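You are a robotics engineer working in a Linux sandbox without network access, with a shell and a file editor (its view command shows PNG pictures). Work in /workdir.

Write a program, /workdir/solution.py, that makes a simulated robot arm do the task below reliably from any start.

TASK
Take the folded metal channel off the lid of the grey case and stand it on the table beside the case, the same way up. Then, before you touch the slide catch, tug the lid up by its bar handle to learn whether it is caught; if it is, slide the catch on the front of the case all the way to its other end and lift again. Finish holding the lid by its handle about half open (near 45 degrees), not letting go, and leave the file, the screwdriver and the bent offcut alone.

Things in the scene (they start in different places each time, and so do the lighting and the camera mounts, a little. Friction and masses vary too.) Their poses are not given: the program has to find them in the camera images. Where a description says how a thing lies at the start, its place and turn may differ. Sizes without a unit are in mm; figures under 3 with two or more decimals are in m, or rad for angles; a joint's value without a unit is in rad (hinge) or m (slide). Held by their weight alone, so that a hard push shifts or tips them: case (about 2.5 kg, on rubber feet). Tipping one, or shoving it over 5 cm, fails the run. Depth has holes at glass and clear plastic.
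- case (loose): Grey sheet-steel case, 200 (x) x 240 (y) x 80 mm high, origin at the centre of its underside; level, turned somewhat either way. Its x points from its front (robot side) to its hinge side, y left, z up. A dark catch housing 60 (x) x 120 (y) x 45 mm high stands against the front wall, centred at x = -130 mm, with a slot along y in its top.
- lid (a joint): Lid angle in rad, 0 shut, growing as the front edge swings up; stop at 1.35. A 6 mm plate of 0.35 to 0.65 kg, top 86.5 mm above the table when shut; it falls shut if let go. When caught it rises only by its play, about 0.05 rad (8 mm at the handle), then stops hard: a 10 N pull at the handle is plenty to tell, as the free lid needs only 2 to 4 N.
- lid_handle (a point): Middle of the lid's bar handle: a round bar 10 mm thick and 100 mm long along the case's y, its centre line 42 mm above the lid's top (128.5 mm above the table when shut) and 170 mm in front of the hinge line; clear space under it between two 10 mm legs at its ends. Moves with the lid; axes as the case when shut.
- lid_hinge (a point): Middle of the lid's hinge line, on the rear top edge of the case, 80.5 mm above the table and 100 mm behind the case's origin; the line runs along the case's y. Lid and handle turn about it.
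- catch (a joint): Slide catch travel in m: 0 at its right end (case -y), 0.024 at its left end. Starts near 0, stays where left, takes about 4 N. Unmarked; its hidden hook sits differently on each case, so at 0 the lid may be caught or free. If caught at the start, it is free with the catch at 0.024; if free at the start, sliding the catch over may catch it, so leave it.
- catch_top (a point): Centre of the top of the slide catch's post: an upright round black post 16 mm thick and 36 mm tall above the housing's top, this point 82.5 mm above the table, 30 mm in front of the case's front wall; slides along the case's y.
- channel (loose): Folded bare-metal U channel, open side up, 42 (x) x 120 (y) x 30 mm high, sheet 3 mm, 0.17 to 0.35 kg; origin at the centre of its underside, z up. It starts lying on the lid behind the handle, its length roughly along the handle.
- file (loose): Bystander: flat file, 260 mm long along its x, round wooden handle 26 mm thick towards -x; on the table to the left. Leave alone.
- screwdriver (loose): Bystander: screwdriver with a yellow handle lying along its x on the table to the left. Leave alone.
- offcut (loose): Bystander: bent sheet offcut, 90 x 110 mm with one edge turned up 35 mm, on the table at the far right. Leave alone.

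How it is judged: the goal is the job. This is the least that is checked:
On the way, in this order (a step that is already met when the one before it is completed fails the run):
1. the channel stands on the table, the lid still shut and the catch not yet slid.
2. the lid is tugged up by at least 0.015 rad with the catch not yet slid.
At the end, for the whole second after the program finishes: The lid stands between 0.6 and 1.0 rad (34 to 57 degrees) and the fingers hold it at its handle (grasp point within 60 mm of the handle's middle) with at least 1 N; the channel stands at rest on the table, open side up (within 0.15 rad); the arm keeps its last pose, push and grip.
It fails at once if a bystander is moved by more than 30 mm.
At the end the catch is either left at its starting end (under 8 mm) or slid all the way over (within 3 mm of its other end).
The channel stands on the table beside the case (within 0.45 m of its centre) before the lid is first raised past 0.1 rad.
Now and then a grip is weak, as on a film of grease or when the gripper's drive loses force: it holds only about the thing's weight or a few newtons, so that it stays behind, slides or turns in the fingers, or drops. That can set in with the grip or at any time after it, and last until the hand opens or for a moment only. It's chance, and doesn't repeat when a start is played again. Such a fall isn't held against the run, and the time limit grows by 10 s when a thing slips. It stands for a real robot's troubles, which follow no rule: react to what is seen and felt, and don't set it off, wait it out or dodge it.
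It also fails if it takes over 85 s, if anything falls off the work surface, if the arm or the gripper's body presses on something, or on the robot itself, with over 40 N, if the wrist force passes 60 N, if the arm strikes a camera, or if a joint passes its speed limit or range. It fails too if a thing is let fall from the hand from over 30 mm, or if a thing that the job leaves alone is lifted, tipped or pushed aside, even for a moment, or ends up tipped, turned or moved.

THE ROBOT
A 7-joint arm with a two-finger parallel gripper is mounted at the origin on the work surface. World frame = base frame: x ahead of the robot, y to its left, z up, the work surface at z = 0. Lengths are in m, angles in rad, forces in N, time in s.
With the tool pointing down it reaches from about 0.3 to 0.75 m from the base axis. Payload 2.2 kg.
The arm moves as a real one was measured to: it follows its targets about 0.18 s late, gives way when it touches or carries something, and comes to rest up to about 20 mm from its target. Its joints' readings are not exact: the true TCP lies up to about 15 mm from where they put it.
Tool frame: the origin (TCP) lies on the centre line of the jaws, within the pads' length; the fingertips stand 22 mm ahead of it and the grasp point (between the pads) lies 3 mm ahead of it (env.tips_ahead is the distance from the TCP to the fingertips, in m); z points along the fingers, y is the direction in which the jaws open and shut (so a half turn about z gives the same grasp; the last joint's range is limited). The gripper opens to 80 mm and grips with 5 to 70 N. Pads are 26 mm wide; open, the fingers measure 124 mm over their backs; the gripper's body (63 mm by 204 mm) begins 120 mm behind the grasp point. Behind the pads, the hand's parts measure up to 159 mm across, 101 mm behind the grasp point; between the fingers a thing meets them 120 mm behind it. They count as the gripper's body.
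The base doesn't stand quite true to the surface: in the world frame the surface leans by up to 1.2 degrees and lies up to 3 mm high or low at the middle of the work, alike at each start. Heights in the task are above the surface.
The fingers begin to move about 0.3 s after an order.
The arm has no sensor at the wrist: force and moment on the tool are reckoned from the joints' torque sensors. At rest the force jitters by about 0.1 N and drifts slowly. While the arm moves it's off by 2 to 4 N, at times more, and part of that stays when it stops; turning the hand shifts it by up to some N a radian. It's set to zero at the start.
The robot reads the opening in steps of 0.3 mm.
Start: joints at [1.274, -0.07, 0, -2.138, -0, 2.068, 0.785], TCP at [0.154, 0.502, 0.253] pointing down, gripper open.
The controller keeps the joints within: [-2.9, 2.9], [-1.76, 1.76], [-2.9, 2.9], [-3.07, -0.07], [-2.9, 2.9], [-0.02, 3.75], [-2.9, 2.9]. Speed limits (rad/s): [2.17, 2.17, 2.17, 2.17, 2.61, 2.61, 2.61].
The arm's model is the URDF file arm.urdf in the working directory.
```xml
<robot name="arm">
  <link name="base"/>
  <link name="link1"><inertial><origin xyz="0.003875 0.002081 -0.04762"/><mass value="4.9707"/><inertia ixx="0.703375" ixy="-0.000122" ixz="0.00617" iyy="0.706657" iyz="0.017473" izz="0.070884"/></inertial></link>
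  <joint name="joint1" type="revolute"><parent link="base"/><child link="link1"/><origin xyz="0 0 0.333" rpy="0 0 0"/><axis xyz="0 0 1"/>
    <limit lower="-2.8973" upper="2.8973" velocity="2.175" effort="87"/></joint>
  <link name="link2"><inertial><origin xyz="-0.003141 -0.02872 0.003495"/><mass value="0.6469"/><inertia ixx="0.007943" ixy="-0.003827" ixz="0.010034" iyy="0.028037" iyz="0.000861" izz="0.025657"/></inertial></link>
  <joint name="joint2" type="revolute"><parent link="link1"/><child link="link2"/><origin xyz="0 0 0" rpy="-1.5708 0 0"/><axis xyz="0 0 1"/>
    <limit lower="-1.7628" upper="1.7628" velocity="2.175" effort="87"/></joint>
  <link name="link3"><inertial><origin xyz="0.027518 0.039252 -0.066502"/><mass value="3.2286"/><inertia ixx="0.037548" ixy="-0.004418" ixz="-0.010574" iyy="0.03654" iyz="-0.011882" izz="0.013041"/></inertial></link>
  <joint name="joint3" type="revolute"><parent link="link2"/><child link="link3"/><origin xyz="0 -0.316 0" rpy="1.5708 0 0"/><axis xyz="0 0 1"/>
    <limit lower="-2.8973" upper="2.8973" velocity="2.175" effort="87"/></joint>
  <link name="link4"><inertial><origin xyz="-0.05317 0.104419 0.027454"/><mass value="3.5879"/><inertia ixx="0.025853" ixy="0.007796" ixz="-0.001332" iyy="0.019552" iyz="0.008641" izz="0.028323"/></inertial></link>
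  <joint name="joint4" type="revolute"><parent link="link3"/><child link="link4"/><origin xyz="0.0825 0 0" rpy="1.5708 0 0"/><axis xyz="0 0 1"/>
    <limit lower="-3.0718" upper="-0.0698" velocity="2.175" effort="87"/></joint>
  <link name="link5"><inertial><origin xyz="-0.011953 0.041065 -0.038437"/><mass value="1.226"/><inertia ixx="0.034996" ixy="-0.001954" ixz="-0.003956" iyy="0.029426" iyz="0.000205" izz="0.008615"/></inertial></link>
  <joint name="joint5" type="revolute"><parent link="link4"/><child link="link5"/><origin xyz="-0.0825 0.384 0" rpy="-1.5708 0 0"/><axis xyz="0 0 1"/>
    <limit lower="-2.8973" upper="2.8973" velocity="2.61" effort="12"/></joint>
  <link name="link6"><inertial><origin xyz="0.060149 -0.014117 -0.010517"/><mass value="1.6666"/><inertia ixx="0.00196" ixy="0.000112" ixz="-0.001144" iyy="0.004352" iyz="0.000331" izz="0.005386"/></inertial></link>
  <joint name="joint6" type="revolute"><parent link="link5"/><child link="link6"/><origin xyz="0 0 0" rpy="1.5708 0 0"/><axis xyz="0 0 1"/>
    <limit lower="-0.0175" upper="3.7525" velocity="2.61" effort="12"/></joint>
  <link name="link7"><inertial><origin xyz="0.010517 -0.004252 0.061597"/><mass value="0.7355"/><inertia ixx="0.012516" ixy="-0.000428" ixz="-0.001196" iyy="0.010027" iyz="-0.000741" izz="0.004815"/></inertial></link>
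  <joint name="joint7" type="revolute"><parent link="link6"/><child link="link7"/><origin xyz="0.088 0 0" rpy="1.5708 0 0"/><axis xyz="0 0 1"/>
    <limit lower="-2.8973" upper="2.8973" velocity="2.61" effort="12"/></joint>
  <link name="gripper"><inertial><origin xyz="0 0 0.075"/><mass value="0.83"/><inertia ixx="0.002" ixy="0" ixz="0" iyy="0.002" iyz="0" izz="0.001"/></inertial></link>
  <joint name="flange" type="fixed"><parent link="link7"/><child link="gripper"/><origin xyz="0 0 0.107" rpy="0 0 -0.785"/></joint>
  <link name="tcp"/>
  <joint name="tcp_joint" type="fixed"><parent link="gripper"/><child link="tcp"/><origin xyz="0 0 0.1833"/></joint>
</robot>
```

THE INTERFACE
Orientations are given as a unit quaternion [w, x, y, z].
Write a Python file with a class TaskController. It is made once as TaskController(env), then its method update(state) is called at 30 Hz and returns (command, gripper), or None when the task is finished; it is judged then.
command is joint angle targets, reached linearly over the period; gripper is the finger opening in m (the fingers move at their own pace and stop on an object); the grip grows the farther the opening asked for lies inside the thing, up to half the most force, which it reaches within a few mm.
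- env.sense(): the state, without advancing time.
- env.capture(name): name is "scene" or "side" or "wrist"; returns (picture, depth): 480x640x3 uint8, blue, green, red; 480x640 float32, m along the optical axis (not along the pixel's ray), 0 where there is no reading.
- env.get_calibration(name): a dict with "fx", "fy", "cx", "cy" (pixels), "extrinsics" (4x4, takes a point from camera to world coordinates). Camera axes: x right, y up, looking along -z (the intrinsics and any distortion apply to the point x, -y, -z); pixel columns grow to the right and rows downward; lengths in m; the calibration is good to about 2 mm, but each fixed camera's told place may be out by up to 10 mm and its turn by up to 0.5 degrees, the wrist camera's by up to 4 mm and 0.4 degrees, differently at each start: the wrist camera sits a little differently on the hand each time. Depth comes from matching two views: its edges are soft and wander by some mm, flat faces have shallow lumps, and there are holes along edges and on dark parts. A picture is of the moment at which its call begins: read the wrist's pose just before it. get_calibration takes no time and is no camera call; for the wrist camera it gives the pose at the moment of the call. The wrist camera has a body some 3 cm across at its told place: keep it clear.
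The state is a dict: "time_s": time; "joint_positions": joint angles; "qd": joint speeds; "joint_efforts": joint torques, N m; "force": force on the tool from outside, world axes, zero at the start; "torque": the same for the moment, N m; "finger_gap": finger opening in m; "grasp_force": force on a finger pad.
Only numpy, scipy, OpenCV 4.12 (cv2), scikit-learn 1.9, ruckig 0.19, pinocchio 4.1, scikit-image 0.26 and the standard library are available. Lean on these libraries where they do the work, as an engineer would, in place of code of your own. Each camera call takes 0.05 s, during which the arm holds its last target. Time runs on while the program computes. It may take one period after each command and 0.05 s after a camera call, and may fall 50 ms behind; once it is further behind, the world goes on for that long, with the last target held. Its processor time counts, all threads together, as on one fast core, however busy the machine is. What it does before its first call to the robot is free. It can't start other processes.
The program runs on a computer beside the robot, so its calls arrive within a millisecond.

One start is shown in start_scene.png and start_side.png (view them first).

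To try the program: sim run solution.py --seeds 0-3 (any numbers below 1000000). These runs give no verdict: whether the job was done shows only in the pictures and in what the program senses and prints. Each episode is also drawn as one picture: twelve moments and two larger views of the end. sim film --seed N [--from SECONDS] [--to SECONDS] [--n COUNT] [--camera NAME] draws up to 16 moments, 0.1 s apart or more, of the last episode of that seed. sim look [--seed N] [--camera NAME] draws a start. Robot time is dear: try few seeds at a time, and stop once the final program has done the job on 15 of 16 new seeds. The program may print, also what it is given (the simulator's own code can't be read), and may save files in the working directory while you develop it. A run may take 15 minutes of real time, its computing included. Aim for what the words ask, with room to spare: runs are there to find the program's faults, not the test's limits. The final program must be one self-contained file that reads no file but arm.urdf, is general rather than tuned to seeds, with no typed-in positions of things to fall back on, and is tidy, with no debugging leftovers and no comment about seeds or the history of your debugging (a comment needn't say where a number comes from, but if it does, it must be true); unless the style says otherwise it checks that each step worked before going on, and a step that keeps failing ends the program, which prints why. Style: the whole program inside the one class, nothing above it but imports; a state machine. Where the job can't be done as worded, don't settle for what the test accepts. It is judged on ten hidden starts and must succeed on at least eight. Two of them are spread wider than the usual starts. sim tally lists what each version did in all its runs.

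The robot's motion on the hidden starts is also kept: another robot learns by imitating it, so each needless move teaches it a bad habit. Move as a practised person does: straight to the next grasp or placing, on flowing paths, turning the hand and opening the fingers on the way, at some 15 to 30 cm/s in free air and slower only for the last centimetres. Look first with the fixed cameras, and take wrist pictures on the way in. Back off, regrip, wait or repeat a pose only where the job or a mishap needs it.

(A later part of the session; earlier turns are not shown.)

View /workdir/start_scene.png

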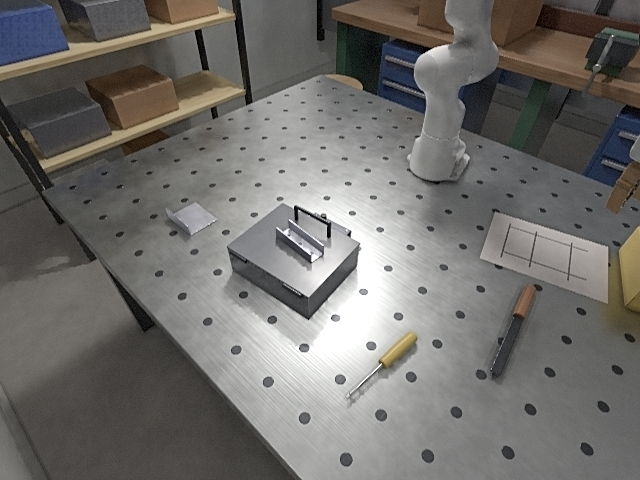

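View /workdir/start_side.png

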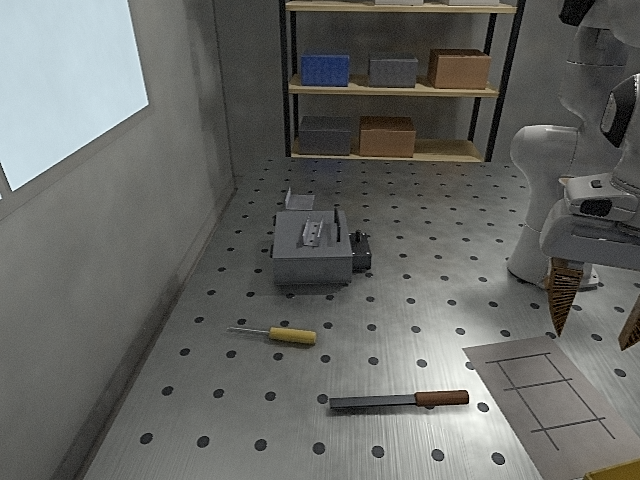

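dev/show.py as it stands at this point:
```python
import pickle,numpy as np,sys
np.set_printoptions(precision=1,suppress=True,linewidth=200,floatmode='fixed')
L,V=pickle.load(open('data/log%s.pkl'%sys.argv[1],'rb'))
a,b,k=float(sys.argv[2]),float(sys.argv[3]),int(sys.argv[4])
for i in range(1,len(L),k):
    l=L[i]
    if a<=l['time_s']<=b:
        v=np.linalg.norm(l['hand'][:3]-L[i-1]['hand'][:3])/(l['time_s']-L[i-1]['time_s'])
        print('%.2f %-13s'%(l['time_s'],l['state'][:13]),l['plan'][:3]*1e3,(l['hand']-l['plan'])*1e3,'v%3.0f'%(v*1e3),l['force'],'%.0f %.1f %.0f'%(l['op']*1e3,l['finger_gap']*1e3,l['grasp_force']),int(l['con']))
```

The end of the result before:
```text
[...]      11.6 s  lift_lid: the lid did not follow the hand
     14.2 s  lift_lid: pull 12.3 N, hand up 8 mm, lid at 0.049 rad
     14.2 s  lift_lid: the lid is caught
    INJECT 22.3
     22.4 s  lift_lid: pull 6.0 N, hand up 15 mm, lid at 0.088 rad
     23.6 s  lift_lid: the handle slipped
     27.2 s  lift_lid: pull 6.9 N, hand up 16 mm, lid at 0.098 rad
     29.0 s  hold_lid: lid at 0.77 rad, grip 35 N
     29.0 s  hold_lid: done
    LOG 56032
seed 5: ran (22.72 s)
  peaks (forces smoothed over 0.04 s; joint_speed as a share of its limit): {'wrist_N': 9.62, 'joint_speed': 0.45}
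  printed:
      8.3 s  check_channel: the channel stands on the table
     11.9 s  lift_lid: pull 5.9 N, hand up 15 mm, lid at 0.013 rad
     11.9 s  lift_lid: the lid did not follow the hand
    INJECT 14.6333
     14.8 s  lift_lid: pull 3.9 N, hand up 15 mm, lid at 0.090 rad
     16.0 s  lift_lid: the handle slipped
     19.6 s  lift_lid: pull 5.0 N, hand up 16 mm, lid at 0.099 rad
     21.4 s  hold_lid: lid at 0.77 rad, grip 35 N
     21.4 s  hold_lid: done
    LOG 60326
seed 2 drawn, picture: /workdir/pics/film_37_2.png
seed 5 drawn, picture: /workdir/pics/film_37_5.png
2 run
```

```bash
cd /workdir; sed -n 1,480p solution.py
```

```bash
cd /workdir; awk 'length>110{print FILENAME": "FNR": "length}' solution.py; grep -n DBG solution.py; wc -l solution.py; python dev/show.py 56032 15 23 4
```

```text
from collections import deque
from types import SimpleNamespace

import cv2
import numpy as np
import pinocchio as pin
from ruckig import InputParameter, Ruckig, Trajectory
from scipy import ndimage
from scipy.optimize import least_squares


class TaskController:
    """Clears the channel off the case, tugs the lid, frees it if caught, holds it half open.

    Each state is a generator that yields once per control period and returns the name of the
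    next state. The hand always points down, so its pose is (x, y, z, yaw); things that lie
    flat have a pose (x, y, yaw), and heights are measured from the table's plane.
    """

    # Case frame: x from the front to the hinge, y to the left.
    LID_HALF = np.array([0.100, 0.120])
    LID_TOP = 0.0865
    LID_THICKNESS = 0.006
    HINGE_X, HINGE_HEIGHT = 0.100, 0.0805
    BAR_X, BAR_HEIGHT, BAR_THICKNESS = -0.070, 0.1285, 0.010
    BAR_RADIUS = np.hypot(HINGE_X - BAR_X, BAR_HEIGHT - HINGE_HEIGHT)
    BAR_BEARING = np.arctan2(BAR_HEIGHT - HINGE_HEIGHT, HINGE_X - BAR_X)
    HOUSING_TOP = 0.0465
    POST_X, POST_TOP, POST_RADIUS, POST_END = -0.130, 0.0825, 0.008, 0.012
    CHANNEL_LENGTH, CHANNEL_WIDTH, CHANNEL_HEIGHT, SHEET = 0.120, 0.042, 0.030, 0.003
    CHANNEL_HALF = np.array([CHANNEL_LENGTH, CHANNEL_WIDTH]) / 2
    TOOL_LENGTH, OFFCUT_WIDTH = 0.24, 0.09
    HALF_OPEN = np.pi / 4

    # Arm and hand.
    DT = 1 / 30
    # The servo behaves as springs and dampers at the joints and at the flange, behind a dead time.
    DEAD_TIME = 0.065
    JOINT_SPRING = np.diag([40.0, 30.0, 50.0, 25.0, 35.0, 25.0, 10.0])
    JOINT_DAMPER = np.diag([4.5, 6.5, 5.0, 5.5, 3.0, 2.2, 1.1])
    FLANGE_SPRING = np.diag([400.0] * 3 + [15.0] * 3)
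    FLANGE_DAMPER = np.diag([37.0] * 3 + [2.0] * 3)
    JOINT_FRICTION = np.array([0.75, 1.0, 0.0, 0.9, 0.0, 0.45, 0.45])
    JOINT_STEP = 0.8 * DT * np.array([2.17, 2.17, 2.17, 2.17, 2.61, 2.61, 2.61])
    FAST, MEDIUM, SLOW, TUG = 0.28, 0.18, 0.07, 0.025
    PAD_HALF, FINGER_THICKNESS = 0.013, 0.022
    WIDE, CHANNEL_GAP, NARROW_GAP, BAR_GAP = 0.080, 0.064, 0.054, 0.036
    TIP_CLEARANCE = 0.006
    MAX_TWIST = 3.55

    # Table map used to choose where the channel goes.
    MAP_CORNER, MAP_CELL, MAP_SHAPE = np.array([0.15, -0.65]), 0.005, (170, 260)

    MAX_TRIES = 6
    TIME_LIMIT = 82.0

    def __init__(self, env):
        self.model = pin.buildModelFromUrdf("arm.urdf")
        self.data = self.model.createData()
        self.tcp = self.model.getFrameId("tcp")
        self.flange = self.model.getFrameId("gripper")
        self.timer = Ruckig(1)
        self.env = env
        self.tips = env.tips_ahead

        self.states = {
            "survey": self.survey,
            "grasp_channel": self.grasp_channel,
            "carry_channel": self.carry_channel,
            "place_channel": self.place_channel,
            "check_channel": self.check_channel,
            "recover_channel": self.recover_channel,
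            "reach_handle": self.reach_handle,
            "grip_handle": self.grip_handle,
            "lift_lid": self.lift_lid,
            "slide_catch": self.slide_catch,
            "hold_lid": self.hold_lid,
        }
        self.tries = dict.fromkeys(self.states, 0)
        self.state = None
        self.running = None

        self.now = None             # latest robot state
        self.hand = None            # measured hand pose
        self.goal = None            # hand pose once all legs have run
        self.legs = []              # overlapping motions that add up to the planned path
        self.q_plan = None
        self.command = None
        self.plan_history = deque(maxlen=20)
        self.hand_history = deque(maxlen=5)
        self.force_history = deque(maxlen=2)
        self.trim = np.zeros(7)
        self.in_contact = False
        self.opening = self.WIDE

        self.camera_shift = np.zeros(3)
        self.table = None           # z = table . (x, y, 1)
        self.case = None
        self.channel = None
        self.blocked = None
        self.mapped_case = None     # where the case stands on that map
        self.catch_over = False
        self.unloaded = None        # force reading just before the fingers met the thing gripped

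    # ------------------------------------------------------------------ state machine

    def update(self, state):
        self.now = state
        self.hand = self.hand_pose(state["joint_positions"])
        self.hand_history.append(self.hand)
        self.force_history.append(state["force"])
        if self.state is None:
            self.q_plan = np.array(state["joint_positions"])
            self.command = self.q_plan.copy()
            self.goal = self.hand.copy()
            self.enter("survey")
        if state["time_s"] > self.TIME_LIMIT:
            self.enter(self.fail("out of time"))
        while self.running is not None:
            try:
                next(self.running)
                return self.servo(), self.opening
            except StopIteration as end:
                self.enter(end.value)
        return None

    def enter(self, name):
        if name in self.states and self.tries[name] >= self.MAX_TRIES:
            name = self.fail(f"{name} did not work in {self.MAX_TRIES} tries")
        self.state, self.running = name, None
        if name in self.states:
            self.tries[name] += 1
            self.running = self.states[name]()

    def report(self, text):
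        print(f"{self.now['time_s']:5.1f} s  {self.state}: {text}")

    def fail(self, reason):
        self.report(f"giving up, {reason}")
        return "failed"

    # ------------------------------------------------------------------ states

    def survey(self):
        """Find the case, the channel and the free table with the fixed cameras."""
        self.calibrate_wrist()
        sightings = []
        for name in ("scene", "side"):
            view = self.look(name)
            table = self.fit_table(view)
            case = self.find_case(view, table)
            if case is not None:
                sightings.append((view, table, case))
        if not sightings:
            self.report("no case in sight")
            yield
            return "survey"
        self.table = np.mean([table for _, table, _ in sightings], axis=0)
        self.case = np.mean([case for _, _, case in sightings], axis=0)
        rims = np.vstack([self.rims_on_lid(*sighting) for sighting in sightings])
        channel = self.find_channel(rims)
        if channel is None:
            self.report("no channel in sight")
            yield
            return "survey"
        self.channel = self.compose(self.case, channel)
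        self.blocked, self.mapped_case = self.map_table(sightings), self.case

        self.move(self.channel_pose(self.LID_TOP + 0.15, self.case[2] + np.pi / 2), self.FAST)
        yield from self.until_within(0.07)
        self.move(self.goal - [0, 0, 0.06, 0], self.MEDIUM)
        return "grasp_channel"

    def grasp_channel(self):
        """Measure the channel on the way down and grip its walls at mid-length."""
        yield from self.until_above(0.02)
        if not self.locate_channel(self.LID_TOP, reach=0.10):
            self.report("the channel is not where it was seen")
            return "recover_channel"
        grasp = self.channel_pose(self.LID_TOP + self.TIP_CLEARANCE, self.goal[3])
        cramped = self.bar_distance(grasp[:2] + self.footprint(grasp[3])).min() < 0.005
        self.opening = self.NARROW_GAP if cramped else self.CHANNEL_GAP
        if not (yield from self.descend(grasp, self.CHANNEL_HEIGHT - self.TIP_CLEARANCE)):
            self.report("the fingers met something on the way down")
            return "recover_channel"
        if not (yield from self.grip(self.CHANNEL_WIDTH)):
            yield from self.release(self.NARROW_GAP)
            return "recover_channel"
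        return "carry_channel"

    def carry_channel(self):
        """Lift the channel, see that it comes along, and take it over a free spot of table."""
        grasp, start = self.goal.copy(), self.hand[2]
        spot = self.choose_spot()
        if spot is None:
            yield from self.release(self.CHANNEL_GAP)
            return self.fail("no free table beside the case")
        swept = np.linspace(grasp[:2], spot, 20)[:, None] + self.footprint(grasp[3], fingers=False)
        crosses_bar = self.bar_distance(swept).min() < 0.025
        height = self.BAR_HEIGHT + 0.03 if crosses_bar else self.LID_TOP + 0.038
        self.in_contact = False
        x, y = self.to_local(self.case, swept[0]).T
        under_bar = self.BAR_X + self.BAR_THICKNESS - x[np.abs(y) < 0.065].min(initial=0.0)
        if under_bar > 0:
            out = self.turn(self.case[2]) @ [under_bar + 0.004, 0.0]
            self.move(grasp + np.r_[out, 0.004, 0.0], self.SLOW)
            yield from self.until_within(0.002)
            grasp[:2] += out
        self.move(self.pose(grasp[:2], height, grasp[3]), self.MEDIUM)
        yield from self.until(lambda: self.hand[2] > start + 0.012, 1.5)
        sag = self.channel_sag()
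        if not sag < 0.008:
            self.report("the channel slips in the fingers")
            if sag < 0.012:
                self.stop()
                self.move(grasp + [0, 0, sag, 0], self.SLOW)
                yield from self.until_settled(self.channel_lost)
            yield from self.release(self.CHANNEL_GAP)
            return "recover_channel"

        yield from self.until_within(0.015)
        if not self.channel_lost():
            self.move(self.pose(spot, height, grasp[3]), self.FAST)
            yield from self.until_within(0.04, self.channel_lost)
        return "place_channel"

    def place_channel(self):
        """Lower the channel until the table takes its weight, and let go."""
        rest = self.pose(self.goal[:2], self.TIP_CLEARANCE, self.goal[3])
        loaded = self.now["force"][2]

        def ended(extra):
            return self.channel_lost() or self.now["force"][2] > loaded + extra

        if not self.channel_lost():
            self.move(rest + [0, 0, 0.012, 0], 0.2)
            yield from self.until_within(0.012, lambda: ended(8.0))
        if not ended(8.0):
            self.move(rest - [0, 0, 0.014, 0], 0.04)
            yield from self.until(lambda: ended(8.0) or self.hand[2] < rest[2] + 0.008, 1.0)
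            self.in_contact = True
            yield from self.until(lambda: ended(4.0) and (ended(8.0) or self.hand[2] < rest[2] + 0.008), 1.0)
        self.channel = np.r_[self.hand[:2], self.goal[3]]
        if self.channel_lost():
            self.report("the channel fell from the fingers")
            return "recover_channel"
        self.stop()
        yield from self.release(self.CHANNEL_GAP)
        return "check_channel"

    def check_channel(self):
        """Rise from the channel, and see on the way that it stands open side up."""
        self.move(self.pose(self.goal[:2], self.BAR_HEIGHT + 0.05, self.goal[3]), self.FAST)
        yield from self.until(lambda: self.tip_height() > 0.05, 2.0)
        if not self.locate_channel(0.0, reach=0.08):
            self.report("the channel is not standing where it was put")
            return "recover_channel"
        self.report("the channel stands on the table")
        return "reach_handle"

    def recover_channel(self):
        """Look for the channel from above; fetch it again unless it stands on the table."""
        self.in_contact = False
        self.stop()
        height = self.LID_TOP + 0.06 + 0.02 * self.tries[self.state]
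        self.move(self.pose(self.goal[:2], height, self.goal[3]), self.MEDIUM)
        floor = self.LID_TOP if self.case_distance(self.case, self.hand[:2]) < 0.02 else 0.0
        yield from self.until(lambda: self.tip_height() > floor + self.CHANNEL_HEIGHT + 0.02, 2.0)
        self.opening = self.WIDE
        yield from self.until_settled()
        yield from self.until(lambda: self.now["finger_gap"] > self.CHANNEL_GAP, 1.5)
        if self.locate_channel(0.0, reach=0.25):
            self.report("the channel stands on the table")
            return "reach_handle"
        if self.locate_channel(self.LID_TOP, reach=0.25):
            self.move(self.channel_pose(height, self.goal[3]), self.MEDIUM)
            return "grasp_channel"
        self.report("no upright channel in sight")
        return "recover_channel"

    def reach_handle(self):
        """Come down astride the middle of the bar, measuring the case on the way."""
        self.in_contact = False
        clear = self.BAR_HEIGHT + 0.012
        if self.tip_height(self.goal) < clear + 0.015:
            self.move(self.pose(self.goal[:2], clear + 0.025, self.goal[3]), self.MEDIUM)
        yield from self.until(lambda: self.tip_height(self.planned()) > clear - 0.02, 2.0)
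        self.opening = self.BAR_GAP
        self.move(self.case_pose(self.BAR_X, 0.0, clear + 0.025), self.FAST)
        yield from self.until_within(0.06)
        yield from self.until_above(0.045)
        if not self.locate_case(self.look("wrist")):
            self.report("the lid is not where it was")
            yield from self.until_settled()
            return "reach_handle"
        if not (yield from self.descend(self.bar_pose(0.0), self.tips + self.BAR_THICKNESS / 2)):
            self.report("the fingers met something on the way down")
            return "reach_handle"
        return "grip_handle"

    def grip_handle(self):
        if not (yield from self.grip(self.BAR_THICKNESS)):
            yield from self.release(self.BAR_GAP)
            return "reach_handle"
        return "lift_lid"

    def lift_lid(self):
        """Tug the lid: if it comes, swing it on to half open; if it stops hard, it is caught."""
        start = self.hand[2]
        weights = []    # pulls felt while the lid rises through its play

        def rise():
            return self.hand[2] - start

        def pull():
            return min(self.unloaded[2] - force[2] for force in self.force_history)

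        def stopped():
            stalled = self.hand[2] - self.hand_history[0][2] < 0.0015
            harder = weights and pull() > max(np.median(weights) + 2.5, 8.5)
            return pull() > 13.0 or (stalled and harder and rise() > 0.004)

        self.swing(0.03, self.SLOW)     # takes up the arm's give
        self.swing(0.35, self.TUG)
        while self.legs and not (self.bar_lost() or stopped() or rise() > 0.015):
            if 0.001 < rise() < 0.005:
                weights.append(pull())
            yield
        if stopped():
            self.stop()
        angle = self.measure_lid()
        self.report(f"pull {pull():.1f} N, hand up {rise() * 1e3:.0f} mm, lid at {angle:.3f} rad")
        if stopped() and 0.03 < angle < 0.08:
            self.report("the lid is caught")
            if self.catch_over:
                return (yield from self.retake_handle())
            yield from self.shut_lid()
            return "slide_catch"
        if self.bar_lost() or not angle > 0.07:
            self.report("the lid did not follow the hand")
            return (yield from self.retake_handle())

        self.stop()
        self.swing(self.HALF_OPEN + 0.05, 0.12, self.TUG)
        yield from self.until_settled(lambda: self.bar_lost() or pull() > 15.0)
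        if self.bar_lost() or pull() > 15.0:
            self.report("the handle slipped" if self.bar_lost() else "the lid jams")
            return (yield from self.retake_handle())
        return "hold_lid"

    def slide_catch(self):
        """Push the post to its left end with the side of the shut fingers."""
        clear, low = self.BAR_HEIGHT + 0.012, self.HOUSING_TOP + 0.011
        behind = self.POST_RADIUS + self.PAD_HALF
        lead_in = behind + 0.009
        self.in_contact = False
        self.move(self.pose(self.goal[:2], clear + 0.012, self.goal[3]), self.MEDIUM)
        yield from self.until(lambda: self.tip_height(self.planned()) > clear - 0.01, 2.0)
        self.opening = 0.0
        self.move(self.case_pose(self.POST_X, -self.POST_END - lead_in, clear + 0.012), self.MEDIUM)
        yield from self.until_within(0.02)
        self.move(self.goal - [0, 0, 0.035, 0], self.MEDIUM)
        yield from self.until_above(0.015)
        post = self.locate_post()
        if post is None:
            self.report("no post in sight")
            yield from self.until_settled()
            return "slide_catch"
        beside = self.case_pose(self.POST_X, post - lead_in, low)
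        if not (yield from self.descend(beside, self.LID_TOP - low)):
            self.report("the fingers met something on the way down")
            return "slide_catch"

        yield from self.until_within(0.004)

        left = np.array([-np.sin(self.case[2]), np.cos(self.case[2])])
        unloaded = np.mean(self.force_history, axis=0)

        def push():
            return (unloaded - np.mean(self.force_history, axis=0))[:2] @ left

        def to_go():
            return self.POST_END - behind - self.to_local(self.case, self.hand[:2])[1]

        # The case slides at about twice the catch's drag, so creep up on the end stop.
        self.in_contact = True
        beyond = self.case_pose(self.POST_X, self.POST_END - behind + 0.03, low)
        self.move(beyond, 0.04)
        pushes = deque([0.0], maxlen=7)
        while self.legs and to_go() > 0.007 and push() < 9.0:
            pushes.append(push())
            yield
        drag = max(np.median(pushes), 3.0)
        self.stop()
        self.move(beyond, 0.018, 0.018)
        yield from self.until(lambda: to_go() < -0.008 or push() > drag + 2.0, 1.5)
        self.stop()
        self.move(self.case_pose(self.POST_X, self.POST_END - lead_in, low), self.MEDIUM)
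        yield from self.until_within(0.010)
        self.move(self.pose(self.goal[:2], clear + 0.02, self.goal[3]), self.MEDIUM)
        yield from self.until(lambda: self.tip_height() > low + 0.01, 1.0)
        self.in_contact = False
        yield from self.until(lambda: self.tip_height() > self.POST_TOP + 0.02, 1.0)
        post = self.locate_post()
        if post is None or post < self.POST_END - 0.0035:
            self.report("the catch is not all the way over")
            return "slide_catch"
        self.catch_over = True
        return "reach_handle"

    def hold_lid(self):
        """Check that the lid stays half open with the bar well inside the pads."""
        first = self.measure_lid()
        yield from self.until(self.bar_lost, 0.3)
        angle = self.measure_lid()
        slid = self.bar_pose(angle)[2] - self.hand[2]
        self.report(f"lid at {angle:.2f} rad, grip {self.now['grasp_force']:.0f} N")
        if self.bar_lost() or not abs(slid) < 0.014 or self.now["grasp_force"] < 5.0:
            self.report("the handle is slipping")
            return (yield from self.retake_handle())
        if abs(angle - self.HALF_OPEN) > 0.08 or abs(angle - first) > 0.02:
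            self.swing(self.arc_angle(self.goal) + self.HALF_OPEN - angle, self.SLOW)
            yield from self.until_settled(self.bar_lost)
            return "hold_lid"
        self.report("done")
        return "done"

    # ------------------------------------------------------------------ shared steps

    def descend(self, target, depth):
        """Line up over the target, then sink the last `depth` slowly. False if obstructed."""
        unloaded = self.now["force"][2]

        def obstructed():
            return self.now["force"][2] > unloaded + 8.0

        def lined_up():
            offset = np.linalg.norm(self.planned()[:2] - target[:2])
            return offset < 0.004 or self.planned()[2] - target[2] - depth > 2.5 * offset + 0.01

        self.move(np.r_[target[:2], self.goal[2], target[3]], self.MEDIUM)
        yield from self.until(lined_up, 1.0)
        self.move(target, 0.10)
        yield from self.until_within(0.004, obstructed)
        if obstructed():
            self.stop()
        return not obstructed()

    def grip(self, width):
        """Close the fingers; True if they press firmly on something of this width."""
        self.opening = 0.0
        yield from self.until(lambda: self.now["finger_gap"] < width + 0.006, 1.2)
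        self.in_contact, self.unloaded = True, self.force_history[0]
        yield from self.until(lambda: self.now["grasp_force"] > 20.0, 0.6)
        gap, force = self.now["finger_gap"], self.now["grasp_force"]
        if -0.006 < gap - width < 0.004 and force > 10.0:
            return True
        self.report(f"poor grip, {gap * 1e3:.0f} mm and {force:.0f} N")
        return False

    def release(self, opening):
        self.opening = opening
        free = min(self.now["finger_gap"] + 0.008, opening - 0.002)
        yield from self.until(lambda: self.now["finger_gap"] > free, 1.2)
        self.in_contact = False

    def shut_lid(self):
        """Let the lid down and let go. False if the bar had already left the fingers."""
        def down():
            return self.bar_lost() or self.now["force"][2] > self.unloaded[2] + 4.0

        self.stop()
        if not self.bar_lost():
            self.swing(min(self.arc_angle(self.goal), 0.07), 0.12)
            yield from self.until_within(0.004, self.bar_lost)
            self.swing(0.0, 0.04)
            yield from self.until_within(0.004, down)
        lost = self.bar_lost()
        if down():
            self.stop()
```

```text
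solution.py: 896: 113
945 solution.py
15.02 lift_lid      [533.6 -19.0 142.0] [-3.9 -0.3 -4.4  1.2] v  0 [-2.7  0.2  1.0] 36 6.5 35 1
15.15 lift_lid      [533.6 -19.0 142.0] [-3.7 -0.3 -4.2  1.2] v  4 [-0.5  0.4  0.2] 36 12.7 0 1
15.28 slide_catch   [533.6 -19.0 143.9] [-3.6 -0.3 -6.0  1.2] v  2 [-0.7  0.5 -0.3] 36 25.7 0 0
15.42 slide_catch   [533.6 -19.0 155.7] [ -0.7  -0.4 -12.8   1.2] v 79 [ 0.3  0.5 -1.6] 36 35.0 0 0
15.55 slide_catch   [533.4 -19.1 172.2] [  2.4  -0.4 -13.6   1.2] v136 [ 0.1  0.6 -0.4] 0 35.8 0 0
15.68 slide_catch   [528.5 -23.1 181.9] [ 6.5  3.3 -6.0  0.5] v116 [ 2.0  0.1 -0.4] 0 36.1 0 0
15.82 slide_catch   [513.9 -35.1 182.8] [13.4  9.5  1.3 -9.3] v109 [1.6 3.0 0.1] 0 36.1 0 0
15.95 slide_catch   [495.5 -50.1 182.7] [ 14.8  11.3   2.0 -14.2] v182 [1.0 0.8 0.7] 0 26.8 0 0
16.08 slide_catch   [480.9 -61.9 181.7] [ 10.2   7.8   2.3 -12.7] v176 [ 1.0  0.5 -0.4] 0 13.5 0 0
16.27 slide_catch   [474.4 -65.7 165.4] [ 0.5 -0.2 12.8 -6.8] v 80 [ 1.3 -0.6  0.5] 0 0.6 0 0
16.40 slide_catch   [473.1 -65.4 140.7] [-1.1 -0.6 20.4 -5.6] v172 [1.0 0.1 1.6] 0 0.6 0 0
16.53 slide_catch   [473.1 -65.4 121.8] [-0.5 -0.7 13.6 -5.6] v185 [ 0.1  0.4 -0.3] 0 0.6 0 0
16.67 slide_catch   [473.1 -65.4 108.3] [ 0.3 -0.8  8.6 -5.6] v117 [ 1.0  0.0 -0.2] 0 0.6 0 0
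16.80 slide_catch   [473.1 -65.4  95.3] [ 0.3 -0.8  7.8 -5.6] v 99 [ 0.3  0.6 -0.0] 0 0.6 0 0
16.93 slide_catch   [473.0 -65.2  88.2] [ 0.6 -1.1  3.2 -5.6] v 74 [-0.2 -0.1  0.8] 0 0.6 0 1
17.07 slide_catch   [472.7 -61.0  87.7] [ 1.3 -4.1 -0.4 -3.2] v 24 [ 0.5 -0.9 -0.5] 0 0.6 0 1
17.20 slide_catch   [472.3 -55.7  87.6] [ 1.7 -3.6 -0.7  3.5] v 49 [ 0.1 -0.5 -0.7] 0 0.6 0 1
17.33 slide_catch   [471.8 -50.4  87.6] [ 1.7 -3.7 -1.0  4.7] v 22 [-0.3 -3.8 -0.0] 0 0.6 2 1
17.47 slide_catch   [471.4 -45.1  87.5] [ 1.9 -8.2 -0.9  2.0] v  7 [ 0.9 -4.9 -1.2] 0 0.6 2 1
17.60 slide_catch   [470.9 -39.8  87.4] [  2.2 -10.6  -0.8   0.4] v 31 [ 0.9 -5.8  0.1] 0 0.6 2 1
17.73 slide_catch   [470.5 -34.5  87.3] [  2.2 -10.5  -0.8   0.3] v 44 [ 0.3 -4.8 -0.5] 0 0.6 2 1
17.87 slide_catch   [470.2 -30.6  87.3] [ 2.0 -8.4 -0.8  0.6] v 44 [ 0.0 -5.3 -0.5] 0 0.6 2 1
18.00 slide_catch   [470.0 -28.2  87.3] [ 2.0 -6.2 -0.8  1.6] v 24 [-0.3 -4.5  1.3] 0 0.6 2 1
18.13 slide_catch   [469.8 -25.8  87.2] [ 2.1 -7.0 -0.8  1.9] v  9 [-0.5 -4.8  2.0] 0 0.6 2 1
18.27 slide_catch   [469.6 -23.4  87.2] [ 2.3 -9.0 -0.8  0.7] v  1 [ 0.2 -5.3  2.3] 0 0.6 3 1
18.40 slide_catch   [469.4 -21.0  87.2] [  2.4 -11.2  -0.8  -0.9] v  2 [-0.4 -7.0  2.5] 0 0.6 4 1
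18.53 slide_catch   [469.3 -20.1  87.2] [  2.5 -12.1  -0.7  -2.2] v  1 [-0.4 -8.0  2.1] 0 0.6 4 1
18.67 slide_catch   [469.8 -26.0  87.2] [ 2.0 -6.6 -0.8 -2.9] v  5 [ 0.4 -4.1  1.6] 0 0.6 2 1
18.80 slide_catch   [470.7 -37.0  87.4] [ 1.0  3.4 -1.0 -1.7] v 13 [0.7 1.4 0.4] 0 0.6 0 1
18.93 slide_catch   [471.2 -42.5  91.3] [ 0.5  4.7 -4.7  2.9] v 38 [ 0.5  0.9 -0.2] 0 0.6 0 1
19.07 slide_catch   [471.2 -42.7 107.3] [  1.8   1.8 -14.9   3.4] v 79 [-0.0 -0.1 -2.8] 0 0.6 0 1
19.20 slide_catch   [471.2 -42.7 130.8] [  1.9   1.6 -19.9   3.0] v168 [ 0.2  0.1 -1.4] 0 0.6 0 0
19.33 reach_handle  [471.2 -42.7 163.7] [  1.2   1.6 -28.2   2.9] v188 [ 0.0 -0.7 -2.0] 0 0.6 0 0
19.52 reach_handle  [473.0 -41.9 183.3] [ -1.5   0.9 -15.3   2.9] v159 [-0.7  0.0 -0.7] 36 0.6 0 0
19.65 reach_handle  [484.6 -37.0 191.5] [-11.0  -3.8  -6.1   4.4] v112 [-0.6  0.2 -0.5] 36 0.6 0 0
19.78 reach_handle  [511.5 -25.5 194.6] [-24.0 -11.7  -1.5   5.6] v148 [-1.4 -0.5  0.5] 36 3.9 0 0
19.97 reach_handle  [526.6 -20.6 195.9] [-11.9  -6.5   0.8   2.4] v145 [-0.0  1.2 -1.7] 36 21.2 0 0
20.10 reach_handle  [529.8 -19.5 192.4] [-1.7 -2.6  5.0  1.6] v 71 [-0.7  0.2  0.4] 36 33.6 0 0
20.23 reach_handle  [529.8 -19.5 180.4] [-0.4 -0.7 10.4  4.0] v 78 [0.5 0.7 1.0] 36 35.8 0 0
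20.37 reach_handle  [529.8 -19.5 167.1] [-0.1 -0.3 10.8  4.6] v102 [ 0.2 -0.1 -0.0] 36 36.1 0 0
20.50 reach_handle  [529.8 -19.5 153.7] [ 0.3 -0.3 10.4  4.7] v104 [0.3 0.5 0.9] 36 36.1 0 0
20.63 reach_handle  [529.8 -19.5 141.5] [ 0.5 -0.3  8.9  4.8] v102 [0.4 0.1 1.1] 36 36.1 0 0
20.77 grip_handle   [529.8 -19.5 137.2] [ 0.7 -0.3  2.2  4.8] v 61 [0.5 0.4 0.1] 0 36.1 0 0
20.90 grip_handle   [529.8 -19.5 137.2] [ 0.7 -0.3 -0.2  4.8] v  0 [ 0.2 -0.3  1.1] 0 36.1 0 0
21.03 grip_handle   [529.8 -19.5 137.2] [ 0.7 -0.3 -0.2  4.8] v  0 [0.2 0.6 0.2] 0 35.0 0 0
21.17 grip_handle   [529.8 -19.5 137.2] [ 0.7 -0.3 -0.2  4.8] v  0 [-0.1  0.5  0.1] 0 23.7 0 0
21.30 grip_handle   [529.8 -19.5 137.2] [ 0.8 -0.3 -0.2  4.8] v  0 [-1.6  0.3  0.8] 0 10.4 1 1
21.43 lift_lid      [530.2 -19.5 138.7] [-0.6 -0.3 -1.9  4.8] v  0 [-0.8 -0.7  1.1] 0 6.5 35 1
21.57 lift_lid      [532.4 -19.3 145.6] [-2.6 -0.5 -8.2  4.8] v  7 [ 0.9 -0.8 -4.9] 0 6.5 35 1
21.70 lift_lid      [533.7 -19.2 149.3] [ -3.4  -0.6 -10.2   4.8] v 15 [ 1.3 -0.1 -4.6] 0 6.5 35 1
21.83 lift_lid      [534.8 -19.1 152.4] [ -3.9  -0.7 -11.5   4.8] v 17 [ 0.7 -0.4 -6.1] 0 6.5 35 1
21.97 lift_lid      [536.0 -19.0 155.6] [ -4.4  -0.8 -12.3   4.9] v 19 [ 0.2 -0.8 -5.6] 0 6.5 35 1
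22.10 lift_lid      [537.3 -18.9 158.7] [ -4.9  -0.8 -13.0   5.0] v 19 [-0.0  0.1 -5.8] 0 6.5 35 1
22.23 lift_lid      [538.7 -18.8 161.7] [ -5.4  -0.9 -13.7   5.2] v 19 [-0.6  1.1 -5.4] 0 6.5 35 1
22.37 lift_lid      [540.0 -18.7 164.8] [ -5.9  -0.9 -14.2   5.3] v 20 [-1.0  0.0 -5.7] 0 6.5 35 1
22.55 lift_lid      [541.9 -18.5 168.5] [ -6.4  -1.0 -14.5   5.5] v 20 [-1.4 -0.7 -6.2] 0 6.5 35 1
22.68 lift_lid      [547.4 -18.1 178.8] [-10.0  -1.4 -20.6   5.4] v 59 [-3.0  0.4 -4.3] 0 11.3 1 1
22.82 lift_lid      [556.1 -17.4 192.3] [-13.0  -2.0 -21.9   1.4] v119 [-3.3  0.6 -3.9] 0 24.0 1 1
22.95 lift_lid      [565.9 -16.7 205.0] [-10.7  -1.8 -16.3  -1.0] v195 [ 0.1  0.6 -1.2] 0 37.2 0 1
```

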